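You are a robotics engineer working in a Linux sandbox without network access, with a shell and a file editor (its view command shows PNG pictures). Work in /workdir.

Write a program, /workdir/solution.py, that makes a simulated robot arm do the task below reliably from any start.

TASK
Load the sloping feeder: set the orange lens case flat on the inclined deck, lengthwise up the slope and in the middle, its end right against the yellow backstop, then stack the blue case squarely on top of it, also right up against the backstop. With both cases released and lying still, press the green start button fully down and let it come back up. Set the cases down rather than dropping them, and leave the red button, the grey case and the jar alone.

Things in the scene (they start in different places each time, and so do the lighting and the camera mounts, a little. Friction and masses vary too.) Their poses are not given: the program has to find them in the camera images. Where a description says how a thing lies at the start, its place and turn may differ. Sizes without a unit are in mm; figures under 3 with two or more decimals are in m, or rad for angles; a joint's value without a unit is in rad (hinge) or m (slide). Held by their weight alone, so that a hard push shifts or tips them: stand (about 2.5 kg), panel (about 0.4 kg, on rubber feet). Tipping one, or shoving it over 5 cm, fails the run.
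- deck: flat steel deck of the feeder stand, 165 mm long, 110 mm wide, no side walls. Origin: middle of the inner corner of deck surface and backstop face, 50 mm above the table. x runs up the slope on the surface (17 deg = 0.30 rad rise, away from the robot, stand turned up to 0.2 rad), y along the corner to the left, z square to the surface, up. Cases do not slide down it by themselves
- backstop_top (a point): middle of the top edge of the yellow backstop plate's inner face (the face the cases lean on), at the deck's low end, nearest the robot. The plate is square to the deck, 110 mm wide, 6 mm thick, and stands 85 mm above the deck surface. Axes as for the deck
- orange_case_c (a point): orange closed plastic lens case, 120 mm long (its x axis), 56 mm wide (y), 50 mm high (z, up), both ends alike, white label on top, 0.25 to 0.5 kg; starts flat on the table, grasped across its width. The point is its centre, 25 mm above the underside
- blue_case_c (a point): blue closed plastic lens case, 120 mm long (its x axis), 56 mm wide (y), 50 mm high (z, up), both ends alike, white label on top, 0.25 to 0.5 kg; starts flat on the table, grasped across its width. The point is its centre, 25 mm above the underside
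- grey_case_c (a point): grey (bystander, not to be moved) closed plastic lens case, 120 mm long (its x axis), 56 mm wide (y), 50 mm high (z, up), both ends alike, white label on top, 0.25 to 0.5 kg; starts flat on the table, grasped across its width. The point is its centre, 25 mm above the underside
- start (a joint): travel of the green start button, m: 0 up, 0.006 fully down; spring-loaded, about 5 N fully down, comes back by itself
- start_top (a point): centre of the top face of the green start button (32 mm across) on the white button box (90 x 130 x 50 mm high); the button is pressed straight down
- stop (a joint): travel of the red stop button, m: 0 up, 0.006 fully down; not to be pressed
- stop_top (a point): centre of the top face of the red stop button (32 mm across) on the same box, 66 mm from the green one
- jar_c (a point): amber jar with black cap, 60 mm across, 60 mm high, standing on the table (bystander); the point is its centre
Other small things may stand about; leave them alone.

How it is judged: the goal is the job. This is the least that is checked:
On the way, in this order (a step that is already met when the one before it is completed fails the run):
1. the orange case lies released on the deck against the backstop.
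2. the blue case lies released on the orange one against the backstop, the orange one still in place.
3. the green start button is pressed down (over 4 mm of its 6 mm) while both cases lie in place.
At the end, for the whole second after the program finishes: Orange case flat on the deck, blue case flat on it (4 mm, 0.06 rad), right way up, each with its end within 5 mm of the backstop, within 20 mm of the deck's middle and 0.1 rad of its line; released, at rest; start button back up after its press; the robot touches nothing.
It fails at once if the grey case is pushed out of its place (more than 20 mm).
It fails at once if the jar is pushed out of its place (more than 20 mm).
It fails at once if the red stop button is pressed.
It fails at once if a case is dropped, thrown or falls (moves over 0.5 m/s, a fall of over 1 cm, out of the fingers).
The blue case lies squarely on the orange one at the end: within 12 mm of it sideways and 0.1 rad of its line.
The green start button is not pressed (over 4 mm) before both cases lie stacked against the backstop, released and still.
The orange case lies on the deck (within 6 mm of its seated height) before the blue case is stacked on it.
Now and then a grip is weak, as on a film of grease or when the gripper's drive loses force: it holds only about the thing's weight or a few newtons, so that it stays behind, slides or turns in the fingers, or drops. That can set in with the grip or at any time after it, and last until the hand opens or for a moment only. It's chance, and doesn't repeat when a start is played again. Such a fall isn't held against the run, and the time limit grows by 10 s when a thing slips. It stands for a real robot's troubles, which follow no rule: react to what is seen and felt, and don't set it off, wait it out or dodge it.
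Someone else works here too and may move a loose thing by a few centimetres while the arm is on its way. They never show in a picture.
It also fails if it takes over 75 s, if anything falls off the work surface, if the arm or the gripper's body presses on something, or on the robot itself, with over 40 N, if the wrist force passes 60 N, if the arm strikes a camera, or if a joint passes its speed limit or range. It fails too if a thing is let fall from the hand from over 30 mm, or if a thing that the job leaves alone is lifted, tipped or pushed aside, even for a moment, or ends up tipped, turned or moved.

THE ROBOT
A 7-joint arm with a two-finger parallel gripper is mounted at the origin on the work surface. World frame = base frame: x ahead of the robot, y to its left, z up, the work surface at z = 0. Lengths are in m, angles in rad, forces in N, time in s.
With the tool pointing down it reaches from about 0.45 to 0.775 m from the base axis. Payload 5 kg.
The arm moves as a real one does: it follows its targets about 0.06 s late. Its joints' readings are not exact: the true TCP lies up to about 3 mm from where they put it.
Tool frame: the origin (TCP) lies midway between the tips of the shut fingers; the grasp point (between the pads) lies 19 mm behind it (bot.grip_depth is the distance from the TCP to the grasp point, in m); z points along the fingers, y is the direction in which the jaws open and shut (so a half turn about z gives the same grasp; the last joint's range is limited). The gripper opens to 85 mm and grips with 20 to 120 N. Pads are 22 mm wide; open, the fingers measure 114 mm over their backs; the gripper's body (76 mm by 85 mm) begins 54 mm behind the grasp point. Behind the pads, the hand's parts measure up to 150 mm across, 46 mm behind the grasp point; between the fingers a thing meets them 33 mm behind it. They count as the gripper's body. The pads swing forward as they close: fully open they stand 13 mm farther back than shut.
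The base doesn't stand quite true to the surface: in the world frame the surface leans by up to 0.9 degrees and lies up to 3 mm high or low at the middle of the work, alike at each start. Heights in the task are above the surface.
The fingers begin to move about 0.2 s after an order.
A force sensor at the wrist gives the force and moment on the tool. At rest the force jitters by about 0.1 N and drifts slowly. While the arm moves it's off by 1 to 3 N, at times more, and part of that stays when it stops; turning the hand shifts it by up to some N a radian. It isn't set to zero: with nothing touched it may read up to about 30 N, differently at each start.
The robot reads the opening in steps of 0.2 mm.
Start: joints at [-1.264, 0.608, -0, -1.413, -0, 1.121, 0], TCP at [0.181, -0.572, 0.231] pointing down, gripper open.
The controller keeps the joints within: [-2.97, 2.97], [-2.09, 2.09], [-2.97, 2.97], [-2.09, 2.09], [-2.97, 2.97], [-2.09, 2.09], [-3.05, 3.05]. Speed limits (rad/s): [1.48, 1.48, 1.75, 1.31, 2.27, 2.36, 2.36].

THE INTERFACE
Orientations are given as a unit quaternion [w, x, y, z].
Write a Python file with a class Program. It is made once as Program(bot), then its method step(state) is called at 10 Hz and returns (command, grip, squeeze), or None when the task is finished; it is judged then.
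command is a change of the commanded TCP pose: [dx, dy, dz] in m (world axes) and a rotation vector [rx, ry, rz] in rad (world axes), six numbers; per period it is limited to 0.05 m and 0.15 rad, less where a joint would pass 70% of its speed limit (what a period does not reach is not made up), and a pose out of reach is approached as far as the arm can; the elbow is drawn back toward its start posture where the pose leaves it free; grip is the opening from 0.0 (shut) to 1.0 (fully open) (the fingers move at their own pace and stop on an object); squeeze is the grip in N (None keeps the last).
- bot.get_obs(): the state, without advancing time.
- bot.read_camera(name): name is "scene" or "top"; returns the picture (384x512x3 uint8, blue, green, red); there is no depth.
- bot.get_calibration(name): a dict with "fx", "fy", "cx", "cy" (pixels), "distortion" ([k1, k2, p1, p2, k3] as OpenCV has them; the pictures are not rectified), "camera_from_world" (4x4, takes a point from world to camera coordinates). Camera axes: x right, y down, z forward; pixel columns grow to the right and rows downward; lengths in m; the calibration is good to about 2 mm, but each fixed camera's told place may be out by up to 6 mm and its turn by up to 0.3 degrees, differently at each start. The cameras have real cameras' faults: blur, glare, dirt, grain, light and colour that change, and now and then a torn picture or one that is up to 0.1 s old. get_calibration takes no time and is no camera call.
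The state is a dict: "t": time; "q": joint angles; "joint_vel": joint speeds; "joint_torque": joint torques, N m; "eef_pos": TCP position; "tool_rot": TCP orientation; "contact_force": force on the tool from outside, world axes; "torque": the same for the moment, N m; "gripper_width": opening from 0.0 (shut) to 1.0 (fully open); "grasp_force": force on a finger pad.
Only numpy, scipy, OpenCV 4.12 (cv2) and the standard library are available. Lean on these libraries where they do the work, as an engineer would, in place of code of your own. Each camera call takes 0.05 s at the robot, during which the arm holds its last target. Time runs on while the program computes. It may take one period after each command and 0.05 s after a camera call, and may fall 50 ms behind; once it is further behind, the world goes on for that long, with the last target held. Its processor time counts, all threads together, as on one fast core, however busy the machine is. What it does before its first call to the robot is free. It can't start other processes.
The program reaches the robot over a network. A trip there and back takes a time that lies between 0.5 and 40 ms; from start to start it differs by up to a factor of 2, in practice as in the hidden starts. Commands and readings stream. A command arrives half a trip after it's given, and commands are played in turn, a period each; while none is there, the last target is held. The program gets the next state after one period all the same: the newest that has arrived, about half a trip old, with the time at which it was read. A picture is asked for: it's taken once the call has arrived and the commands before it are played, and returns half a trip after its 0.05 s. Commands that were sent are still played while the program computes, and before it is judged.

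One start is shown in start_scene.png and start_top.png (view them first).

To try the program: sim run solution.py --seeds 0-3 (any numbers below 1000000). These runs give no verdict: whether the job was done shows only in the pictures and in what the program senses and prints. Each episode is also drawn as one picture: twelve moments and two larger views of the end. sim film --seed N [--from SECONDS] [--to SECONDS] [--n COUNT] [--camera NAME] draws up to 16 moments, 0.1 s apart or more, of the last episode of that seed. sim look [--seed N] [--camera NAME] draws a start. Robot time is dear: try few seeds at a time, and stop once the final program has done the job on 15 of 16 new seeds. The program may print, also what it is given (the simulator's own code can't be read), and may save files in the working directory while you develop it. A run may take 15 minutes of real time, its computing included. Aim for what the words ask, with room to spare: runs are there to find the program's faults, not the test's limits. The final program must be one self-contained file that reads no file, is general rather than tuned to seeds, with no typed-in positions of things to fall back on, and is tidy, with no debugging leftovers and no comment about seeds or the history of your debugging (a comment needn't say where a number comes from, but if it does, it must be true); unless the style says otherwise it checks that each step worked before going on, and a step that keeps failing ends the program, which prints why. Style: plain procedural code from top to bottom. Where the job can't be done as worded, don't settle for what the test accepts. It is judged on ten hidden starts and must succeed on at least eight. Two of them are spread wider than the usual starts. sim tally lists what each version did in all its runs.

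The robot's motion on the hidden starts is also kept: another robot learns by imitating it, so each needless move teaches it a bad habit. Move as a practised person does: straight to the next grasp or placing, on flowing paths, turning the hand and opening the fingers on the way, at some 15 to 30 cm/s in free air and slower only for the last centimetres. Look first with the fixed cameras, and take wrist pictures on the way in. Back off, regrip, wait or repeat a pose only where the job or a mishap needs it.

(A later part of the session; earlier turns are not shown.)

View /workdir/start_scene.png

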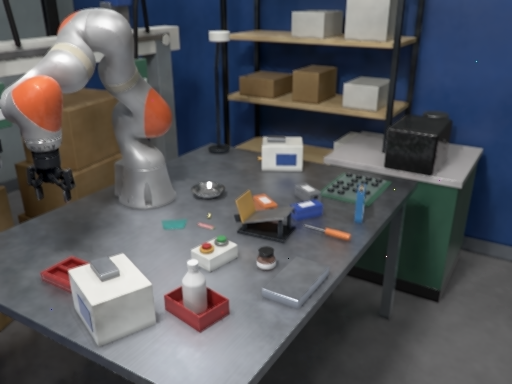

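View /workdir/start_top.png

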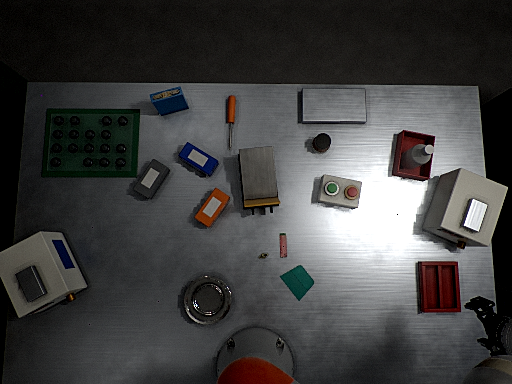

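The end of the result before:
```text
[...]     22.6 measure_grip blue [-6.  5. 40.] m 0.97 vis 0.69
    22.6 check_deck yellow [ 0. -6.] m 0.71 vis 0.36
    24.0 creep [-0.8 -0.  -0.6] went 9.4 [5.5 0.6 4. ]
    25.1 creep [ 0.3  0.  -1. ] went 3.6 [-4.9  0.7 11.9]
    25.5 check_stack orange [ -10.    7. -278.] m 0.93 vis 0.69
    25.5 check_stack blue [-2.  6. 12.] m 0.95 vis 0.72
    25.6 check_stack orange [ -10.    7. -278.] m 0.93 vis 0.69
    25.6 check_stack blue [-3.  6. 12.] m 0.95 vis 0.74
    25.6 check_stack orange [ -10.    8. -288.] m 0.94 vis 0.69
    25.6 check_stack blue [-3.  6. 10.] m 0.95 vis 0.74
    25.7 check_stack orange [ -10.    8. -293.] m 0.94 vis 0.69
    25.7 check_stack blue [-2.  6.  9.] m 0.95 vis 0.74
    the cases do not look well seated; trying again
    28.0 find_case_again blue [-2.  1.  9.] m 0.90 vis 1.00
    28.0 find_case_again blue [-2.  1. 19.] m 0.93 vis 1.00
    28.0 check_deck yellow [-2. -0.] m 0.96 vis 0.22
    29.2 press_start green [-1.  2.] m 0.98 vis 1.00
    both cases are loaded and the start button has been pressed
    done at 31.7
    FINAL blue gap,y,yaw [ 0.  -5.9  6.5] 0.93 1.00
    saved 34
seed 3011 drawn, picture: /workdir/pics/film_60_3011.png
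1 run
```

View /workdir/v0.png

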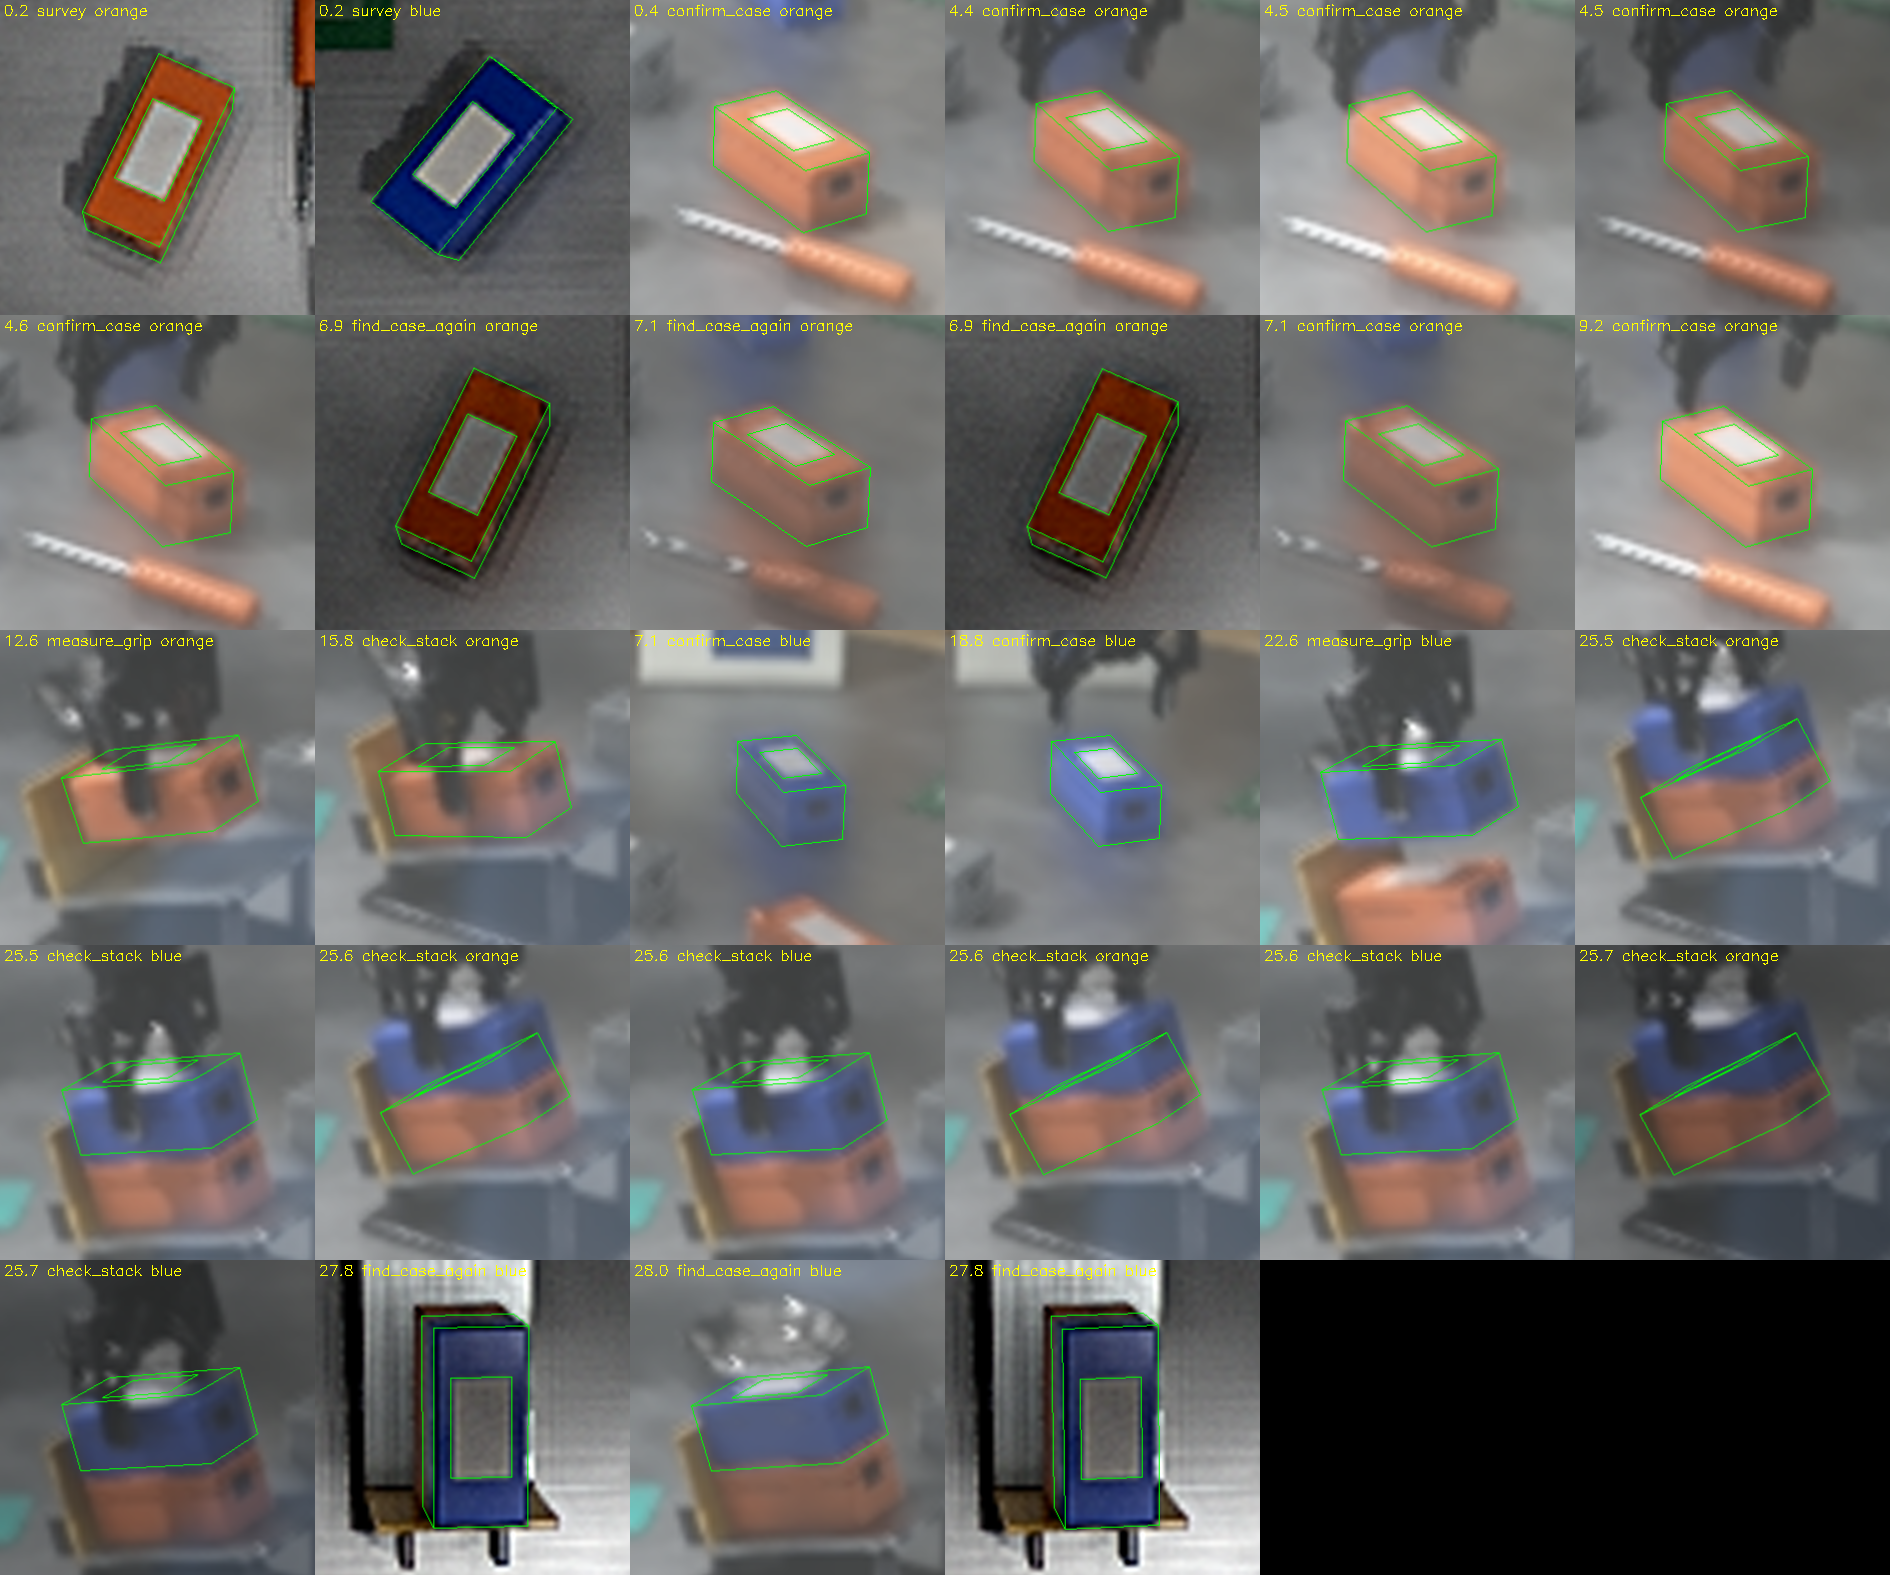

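```bash
cd /workdir && python3 - <<'E'
s=open('solution.py').read()
def rep(a,b):
    global s
    assert s.count(a)==1,a
    s=s.replace(a,b)
rep('''            tilted = match > 0.8 and abs(p[2]) > 0.2  # in deep shadow the outline says little about tilt
''','''            tilted = colour == STACK[count - 1] and match > 0.8 and abs(p[2]) > 0.2  # only a clear outline shows tilt
''')
open('solution.py','w').write(s)
print([(i+1,len(l)) for i,l in enumerate(s.split('\n')) if len(l)>120])
from solution import *
np.set_printoptions(precision=2,suppress=True,linewidth=200)
for y0 in (-1.44,1.7,-0.5,2.5):
  for d in (np.pi-.01,np.pi+.01):
    a=pose((.681,.029,.074),y0,roll=np.pi)@pose(pitch=.12); b=pose((.665,.02,.074),y0+d,roll=np.pi)@pose(pitch=.12)
    P=timed(arch(a,b,0.,0.),SPEED,0,0); q=joint_angles(P)
    print(len(P),q[[0,len(q)//2,-1],5],np.abs(np.diff(q,axis=0)).max(0),np.abs(P[-1]-b).max().round(5),np.ptp(P[:,:3,3],axis=0)*1e3)
E
md5sum solution.py; sim run solution.py --seeds 4000-4003 | grep -v drawn; python3 ends.py 4000 4001 4002 4003
```

View /workdir/v0.png

```text
[]
27 [ 1.58 -0.16 -1.8 ] [0.01 0.01 0.02 0.02 0.03 0.14] 0.0 [15.83  8.9   0.  ]
27 [ 1.58 -0.18 -1.82] [0.01 0.01 0.02 0.02 0.03 0.14] 0.0 [15.83  8.9   0.  ]
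27 [-1.75 -0.03  1.62] [0.01 0.01 0.02 0.02 0.03 0.14] 0.0 [15.84  8.9   0.  ]
27 [-1.75 -0.04  1.6 ] [0.01 0.01 0.02 0.02 0.03 0.14] 0.0 [15.84  8.91  0.  ]
27 [ 0.58 -1.19 -2.66] [0.01 0.01 0.02 0.02 0.02 0.14] 0.0 [15.84  8.91  0.  ]
27 [ 0.58 -1.2  -2.68] [0.01 0.01 0.02 0.02 0.02 0.14] 0.0 [15.84  8.91  0.  ]
27 [-2.49 -0.9   0.79] [0.01 0.01 0.02 0.02 0.03 0.14] 0.0 [15.83  8.9   0.  ]
27 [-2.49 -0.91  0.77] [0.01 0.01 0.02 0.02 0.03 0.14] 0.0 [15.84  8.91  0.  ]
c4d49311416e0d575faa1668e869d6db  solution.py
seed 4000: ran (26.71 s, 0.39 s of it while the program computed)
  peaks (forces smoothed over 0.04 s; joint_speed as a share of its limit): {'wrist_N': 13.11, 'joint_speed': 0.51}; upsets: ['orange_case was moved 28 mm at 3.5 s']
  printed:
    the orange case has been moved by 27 mm; following it
    both cases are loaded and the start button has been pressed
seed 4001: ran (26.33 s, 0.46 s of it while the program computed)
  peaks (forces smoothed over 0.04 s; joint_speed as a share of its limit): {'wrist_N': 20.81, 'joint_speed': 0.53}
  printed:
    both cases are loaded and the start button has been pressed
seed 4002: ran (27.8 s, 0.45 s of it while the program computed)
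  peaks (forces smoothed over 0.04 s; joint_speed as a share of its limit): {'wrist_N': 23.45, 'joint_speed': 0.59}; upsets: ['orange_case was moved 17 mm at 3.2 s']
  printed:
    the orange case has been moved by 17 mm; following it
    both cases are loaded and the start button has been pressed
seed 4003: ran (26.66 s, 0.45 s of it while the program computed)
  peaks (forces smoothed over 0.04 s; joint_speed as a share of its limit): {'wrist_N': 11.26, 'joint_speed': 0.6}
  printed:
    both cases are loaded and the start button has been pressed
4 run
```

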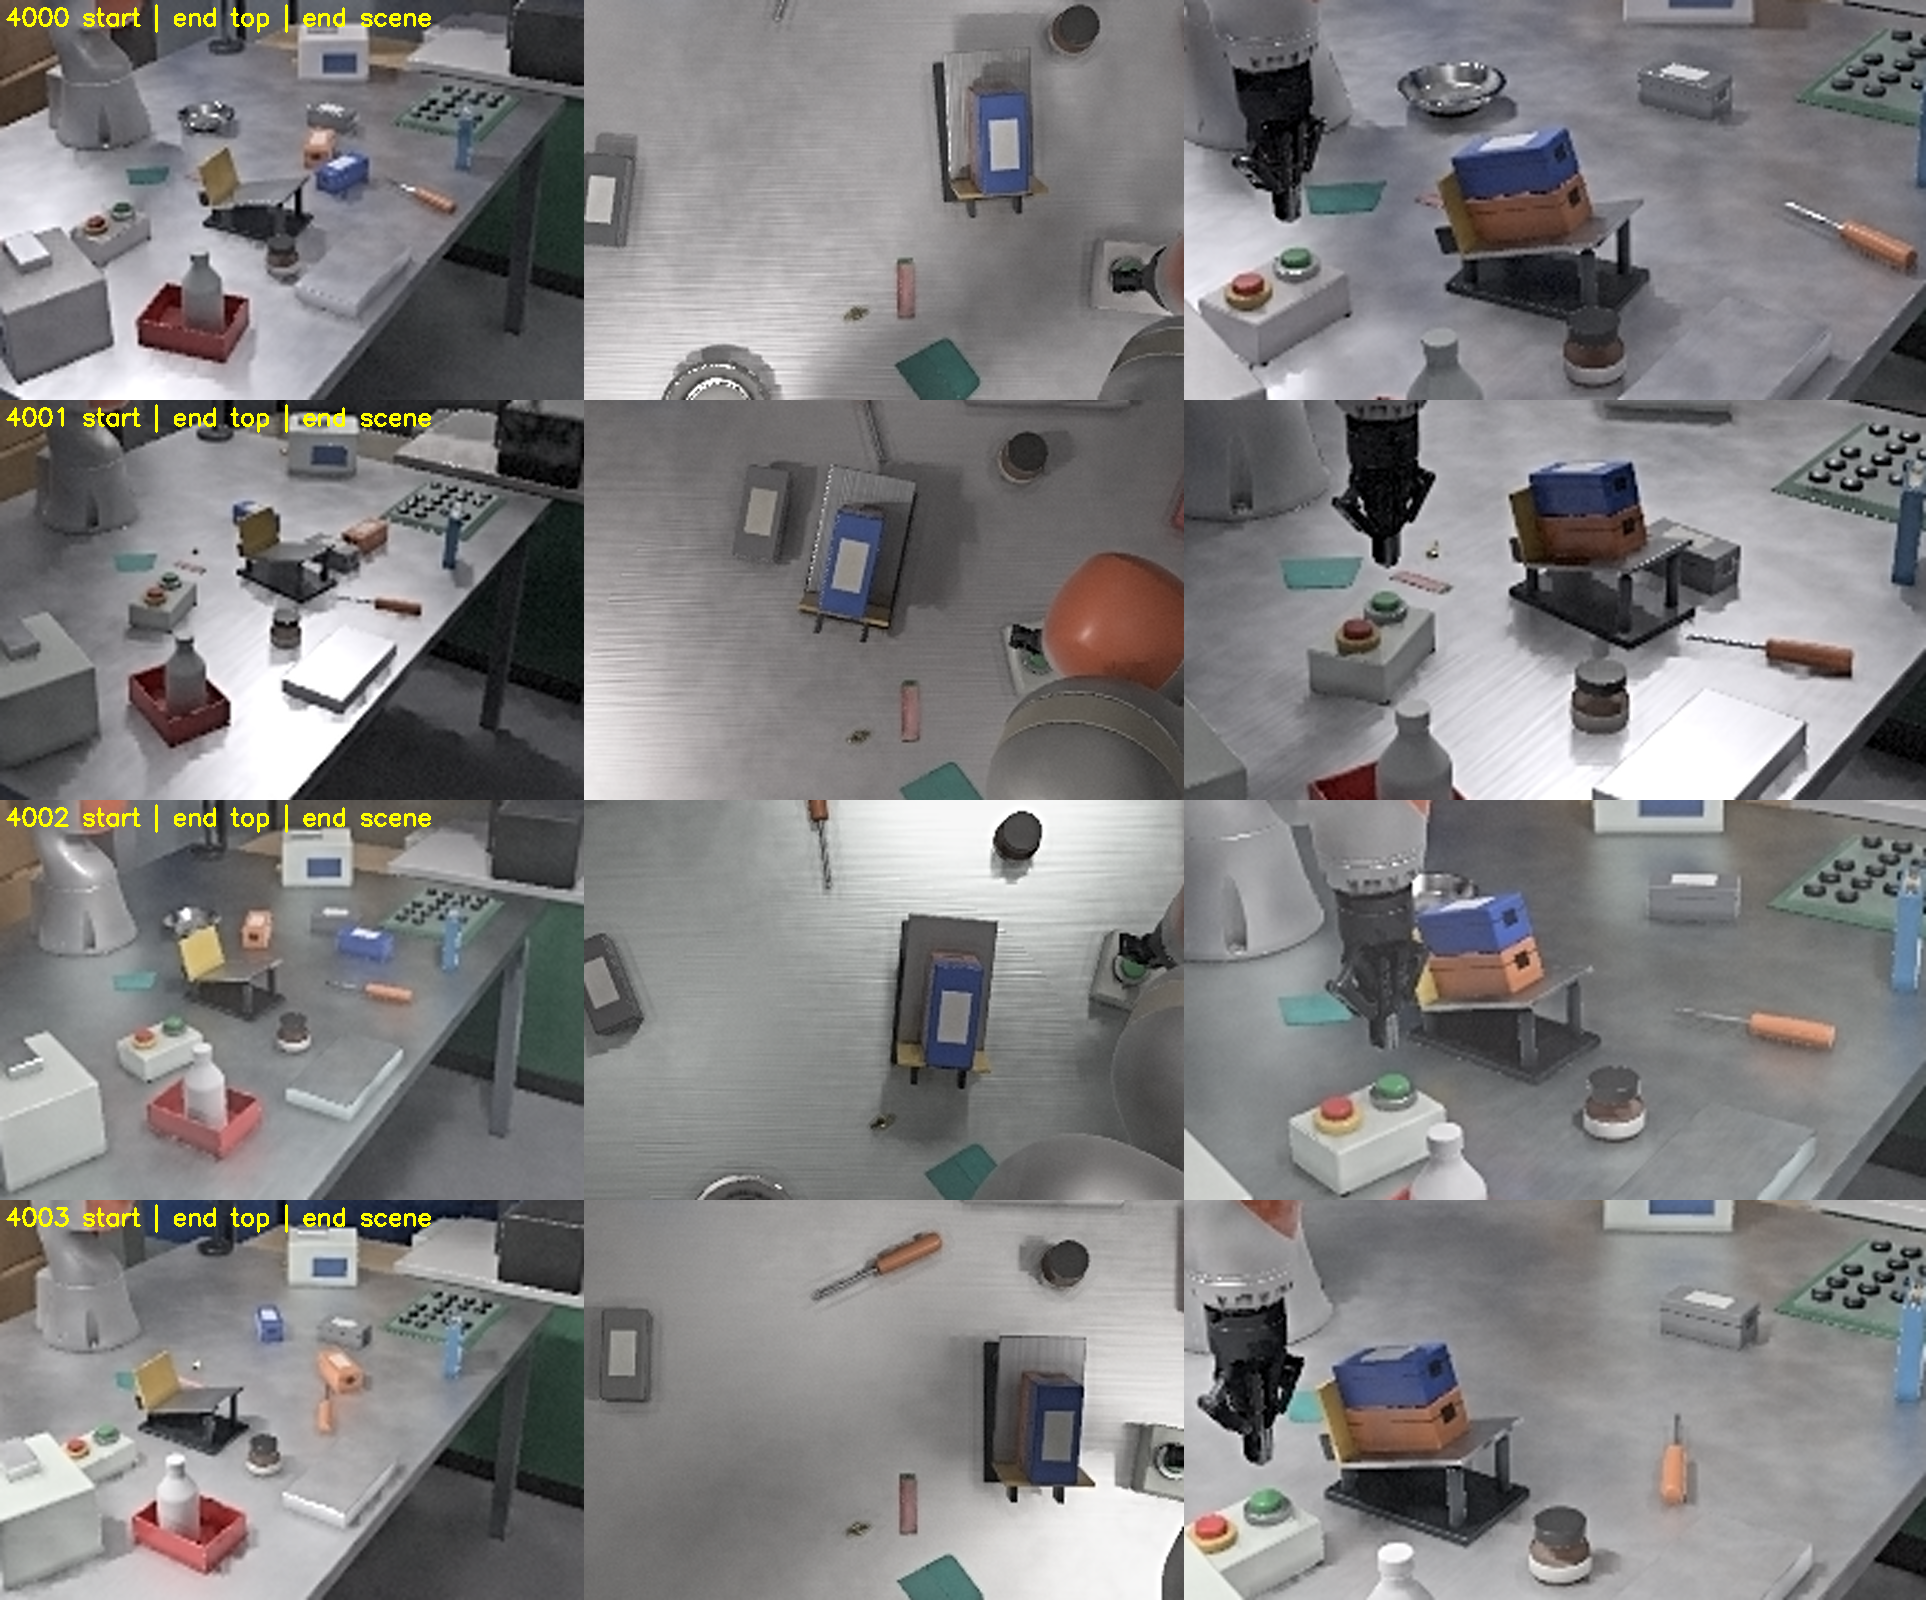

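```bash
cd /workdir && sim run solution.py --seeds 4004-4007 | grep -v drawn; python3 ends.py 4004 4005 4006 4007
```

View /workdir/v0.png

```text
seed 4004: ran (30.78 s, 0.41 s of it while the program computed)
  peaks (forces smoothed over 0.04 s; joint_speed as a share of its limit): {'wrist_N': 19.33, 'joint_speed': 0.5}; upsets: ['orange_case was moved 32 mm at 4.0 s']
  printed:
    the orange case has been moved by 29 mm; following it
    the case slipped out of the fingers; trying again
    both cases are loaded and the start button has been pressed
seed 4005: ran (26.15 s, 0.42 s of it while the program computed)
  peaks (forces smoothed over 0.04 s; joint_speed as a share of its limit): {'wrist_N': 16.75, 'joint_speed': 0.42}
  printed:
    both cases are loaded and the start button has been pressed
seed 4006: ran (28.17 s, 0.46 s of it while the program computed)
  peaks (forces smoothed over 0.04 s; joint_speed as a share of its limit): {'wrist_N': 19.0, 'joint_speed': 0.56}
  printed:
    both cases are loaded and the start button has been pressed
seed 4007: ran (27.71 s, 0.45 s of it while the program computed)
  peaks (forces smoothed over 0.04 s; joint_speed as a share of its limit): {'wrist_N': 16.78, 'joint_speed': 0.46}; upsets: ['orange_case was moved 26 mm at 4.0 s']
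  printed:
    the orange case has been moved by 21 mm; following it
    both cases are loaded and the start button has been pressed
4 run
```

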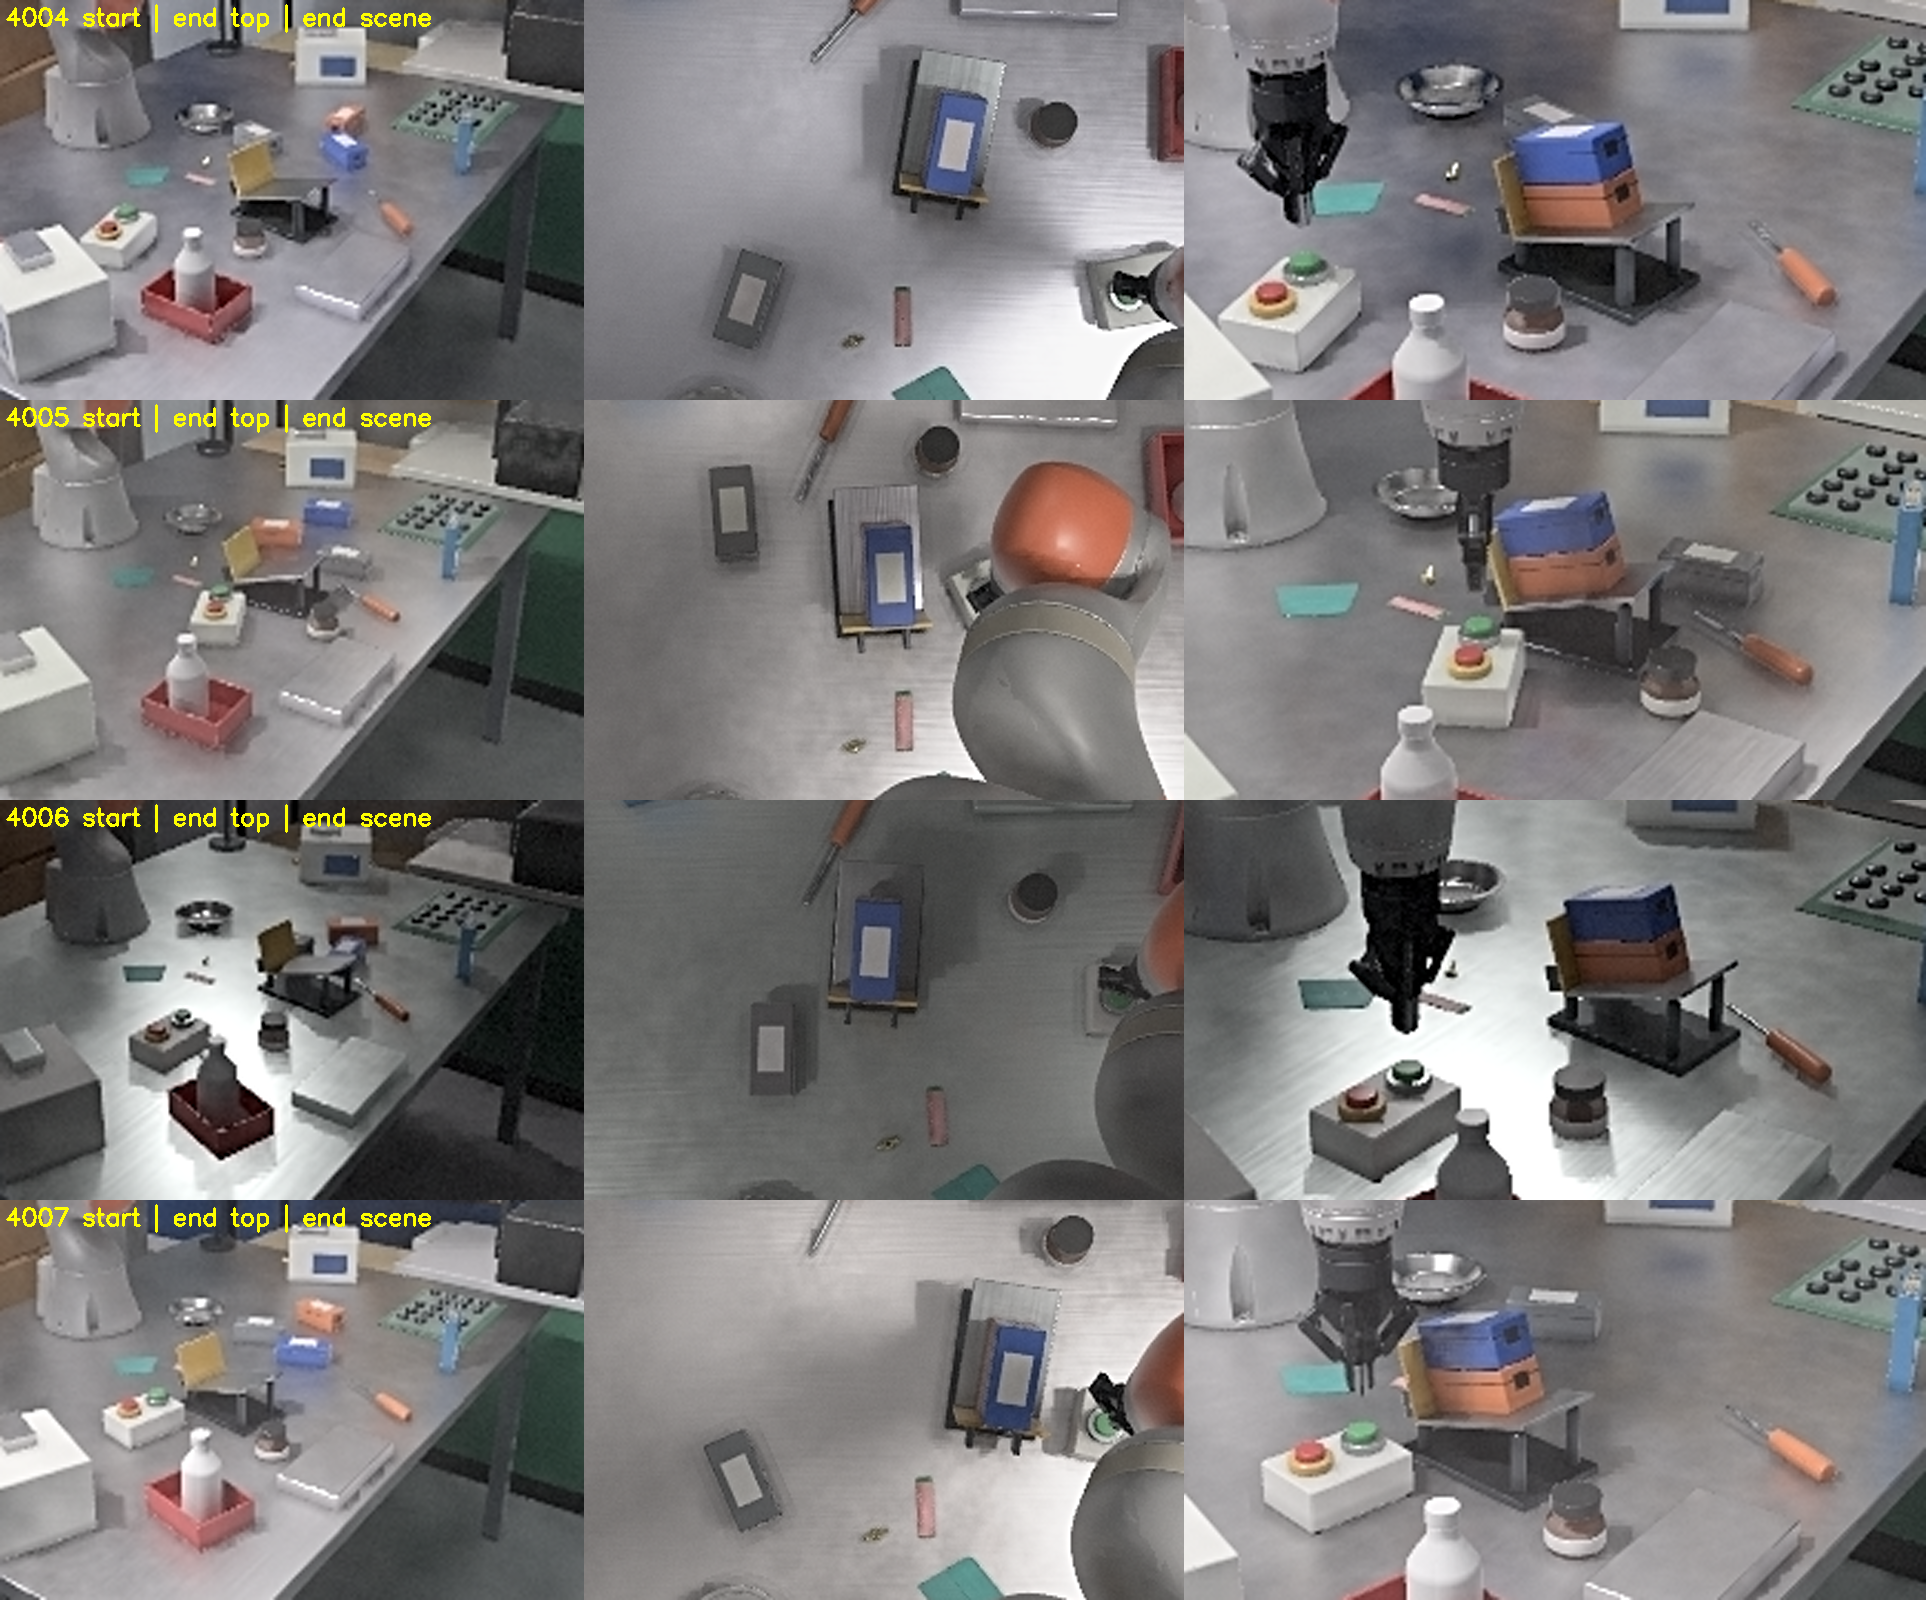

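```bash
cd /workdir && sim run solution.py --seeds 4008-4011 | grep -v drawn; python3 ends.py 4008 4009 4010 4011
```

View /workdir/v0.png

```text
seed 4008: ran (25.88 s, 0.44 s of it while the program computed)
  peaks (forces smoothed over 0.04 s; joint_speed as a share of its limit): {'wrist_N': 15.09, 'joint_speed': 0.6}; upsets: ['orange_case was moved 23 mm at 3.6 s']
  printed:
    the orange case has been moved by 21 mm; following it
    both cases are loaded and the start button has been pressed
seed 4009: ran (26.21 s, 0.38 s of it while the program computed)
  peaks (forces smoothed over 0.04 s; joint_speed as a share of its limit): {'wrist_N': 15.19, 'joint_speed': 0.49}
  printed:
    both cases are loaded and the start button has been pressed
seed 4010: ran (28.85 s, 0.51 s of it while the program computed)
  peaks (forces smoothed over 0.04 s; joint_speed as a share of its limit): {'wrist_N': 17.63, 'joint_speed': 0.53}; upsets: ['orange_case was moved 19 mm at 3.2 s']
  printed:
    the orange case has been moved by 18 mm; following it
    both cases are loaded and the start button has been pressed
seed 4011: ran (26.12 s, 0.39 s of it while the program computed)
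  peaks (forces smoothed over 0.04 s; joint_speed as a share of its limit): {'wrist_N': 18.16, 'joint_speed': 0.56}; upsets: ['orange_case was moved 21 mm at 3.8 s']
  printed:
    the orange case has been moved by 17 mm; following it
    both cases are loaded and the start button has been pressed
4 run
```

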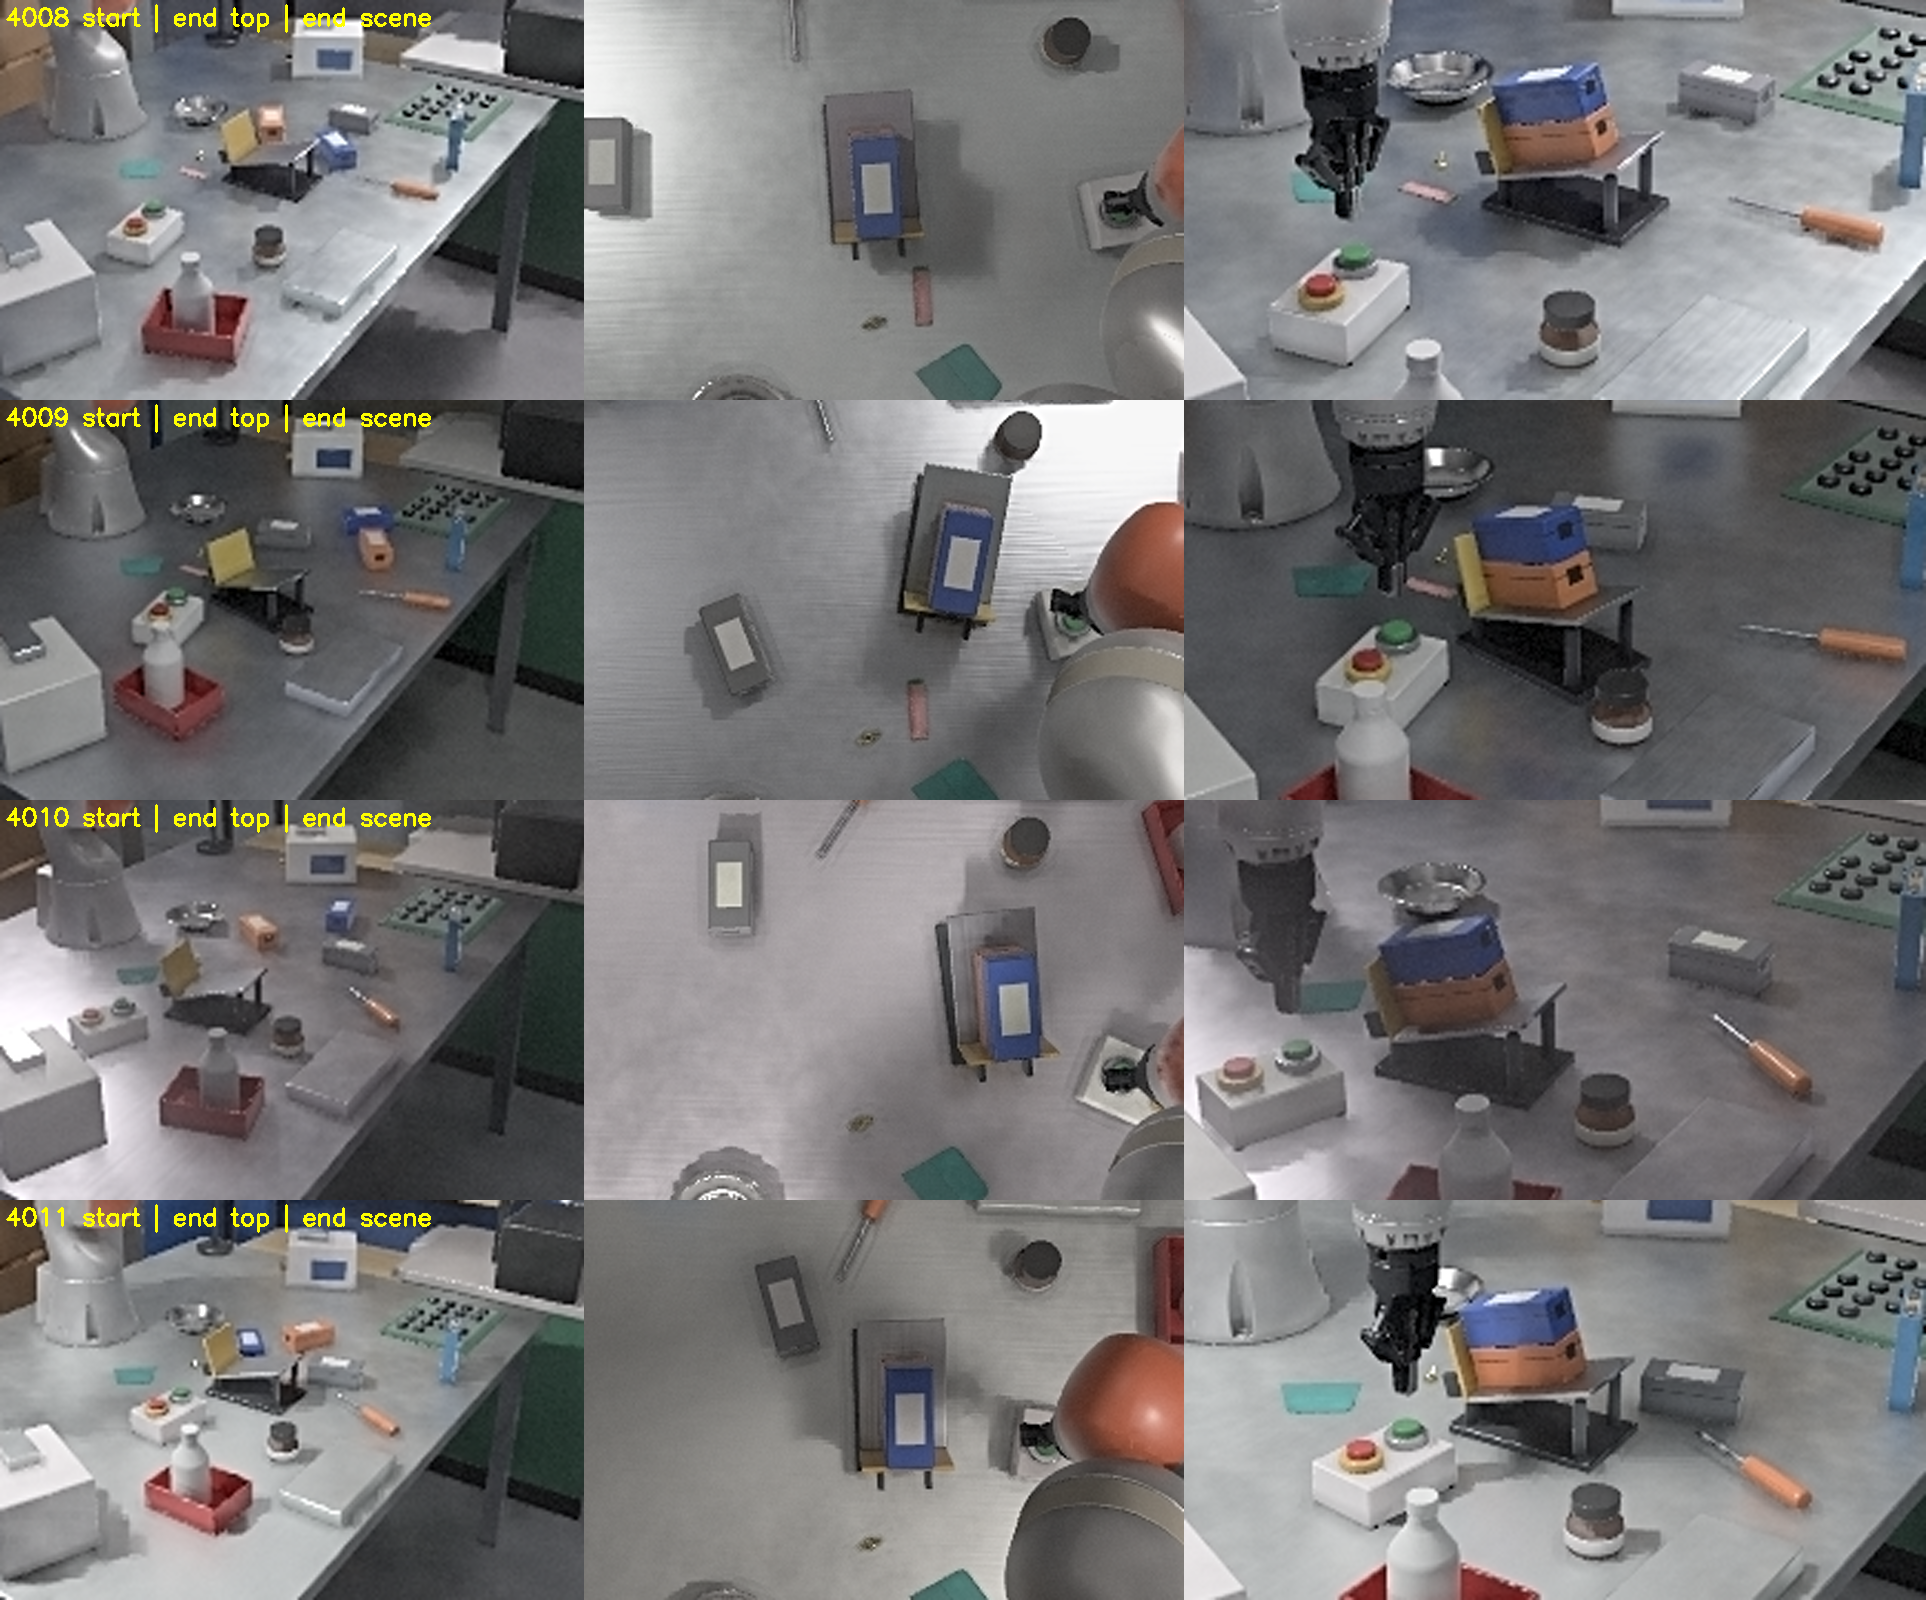

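```bash
cd /workdir && sim run solution.py --seeds 4012-4015 | grep -v drawn; python3 ends.py 4012 4013 4014 4015; md5sum solution.py; sim tally | tail -30
```

View /workdir/v0.png

```text
seed 4012: ran (25.94 s, 0.38 s of it while the program computed)
  peaks (forces smoothed over 0.04 s; joint_speed as a share of its limit): {'wrist_N': 12.82, 'joint_speed': 0.57}
  printed:
    both cases are loaded and the start button has been pressed
seed 4013: ran (27.08 s, 0.44 s of it while the program computed)
  peaks (forces smoothed over 0.04 s; joint_speed as a share of its limit): {'wrist_N': 22.08, 'joint_speed': 0.54}
  printed:
    both cases are loaded and the start button has been pressed
seed 4014: ran (27.22 s, 0.38 s of it while the program computed)
  peaks (forces smoothed over 0.04 s; joint_speed as a share of its limit): {'wrist_N': 14.27, 'joint_speed': 0.54}; upsets: ['orange_case was moved 34 mm at 2.8 s']
  printed:
    the orange case has been moved by 29 mm; following it
    both cases are loaded and the start button has been pressed
seed 4015: ran (27.08 s, 0.55 s of it while the program computed)
  peaks (forces smoothed over 0.04 s; joint_speed as a share of its limit): {'wrist_N': 17.77, 'joint_speed': 0.59}
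  printed:
    the case slipped out of the fingers; trying again
    both cases are loaded and the start button has been pressed
4 run
c4d49311416e0d575faa1668e869d6db  solution.py
versions 1-8: 18 runs
version 9, drop.py: 4 runs, on seeds 10-13; peak wrist force 29 N, highest fall 110 mm, largest shift of a thing to be left alone 0 mm
version 10, dev.py: 5 runs, on seeds 76,114,121,133,154; peak wrist force 22 N, highest fall 0 mm, largest shift of a thing to be left alone 0 mm
version 11, dev.py: 1 runs, on seeds 133; peak wrist force 2 N, highest fall 0 mm, largest shift of a thing to be left alone 0 mm
version 12, dev.py: 1 runs, on seeds 133; peak wrist force 20 N, highest fall 0 mm, largest shift of a thing to be left alone 0 mm
version 13, solution.py: 4 runs, on seeds 1000-1003; peak wrist force 22 N, highest fall 0 mm, largest shift of a thing to be left alone 0 mm
version 14, dev.py: 1 runs, on seeds 1000; peak wrist force 18 N, highest fall 0 mm, largest shift of a thing to be left alone 0 mm
version 15, solution.py: 4 runs, on seeds 2000-2003; peak wrist force 30 N, highest fall 0 mm, largest shift of a thing to be left alone 0 mm
version 16, dev.py: 3 runs, on seeds 2000,2002-2003; peak wrist force 33 N, highest fall 0 mm, largest shift of a thing to be left alone 0 mm
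version 17, solution.py: 16 runs, on seeds 3000-3015; peak wrist force 64 N, highest fall 0 mm, largest shift of a thing to be left alone 0 mm
version 18, dev.py: 1 runs, on seeds 3015; peak wrist force 2 N, highest fall 0 mm, largest shift of a thing to be left alone 0 mm
version 19, dev.py: 2 runs, on seeds 3011,3015; peak wrist force 19 N, highest fall 0 mm, largest shift of a thing to be left alone 0 mm
version 20, solution.py as it stands: 16 runs, on seeds 4000-4015; peak wrist force 23 N, highest fall 0 mm, largest shift of a thing to be left alone 0 mm
```

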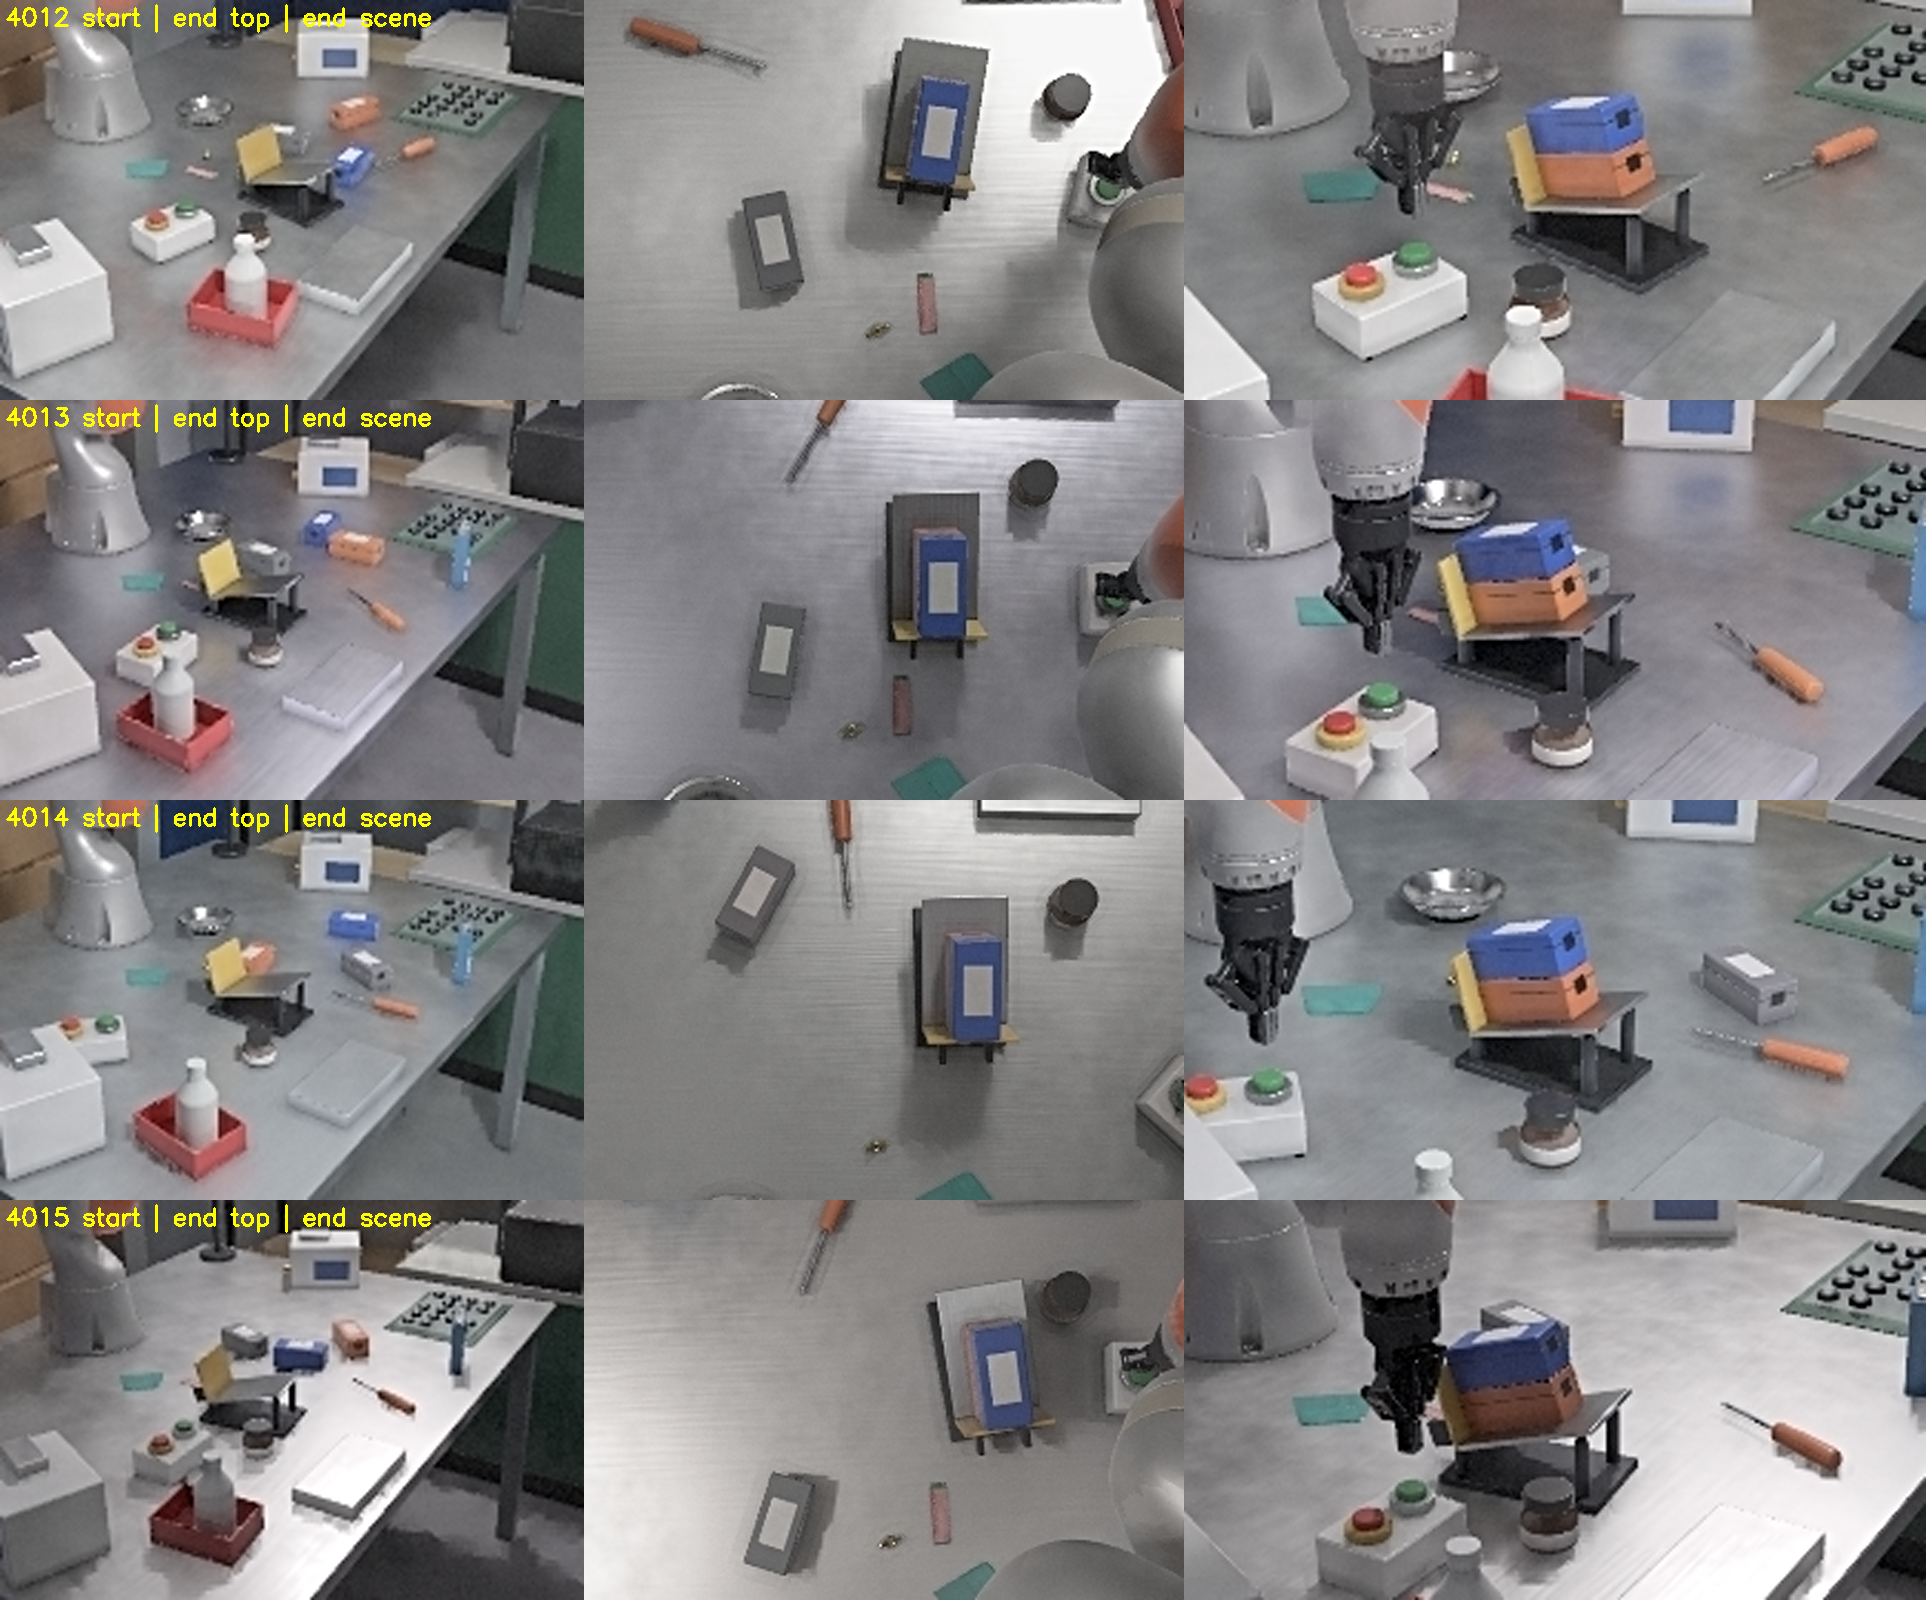

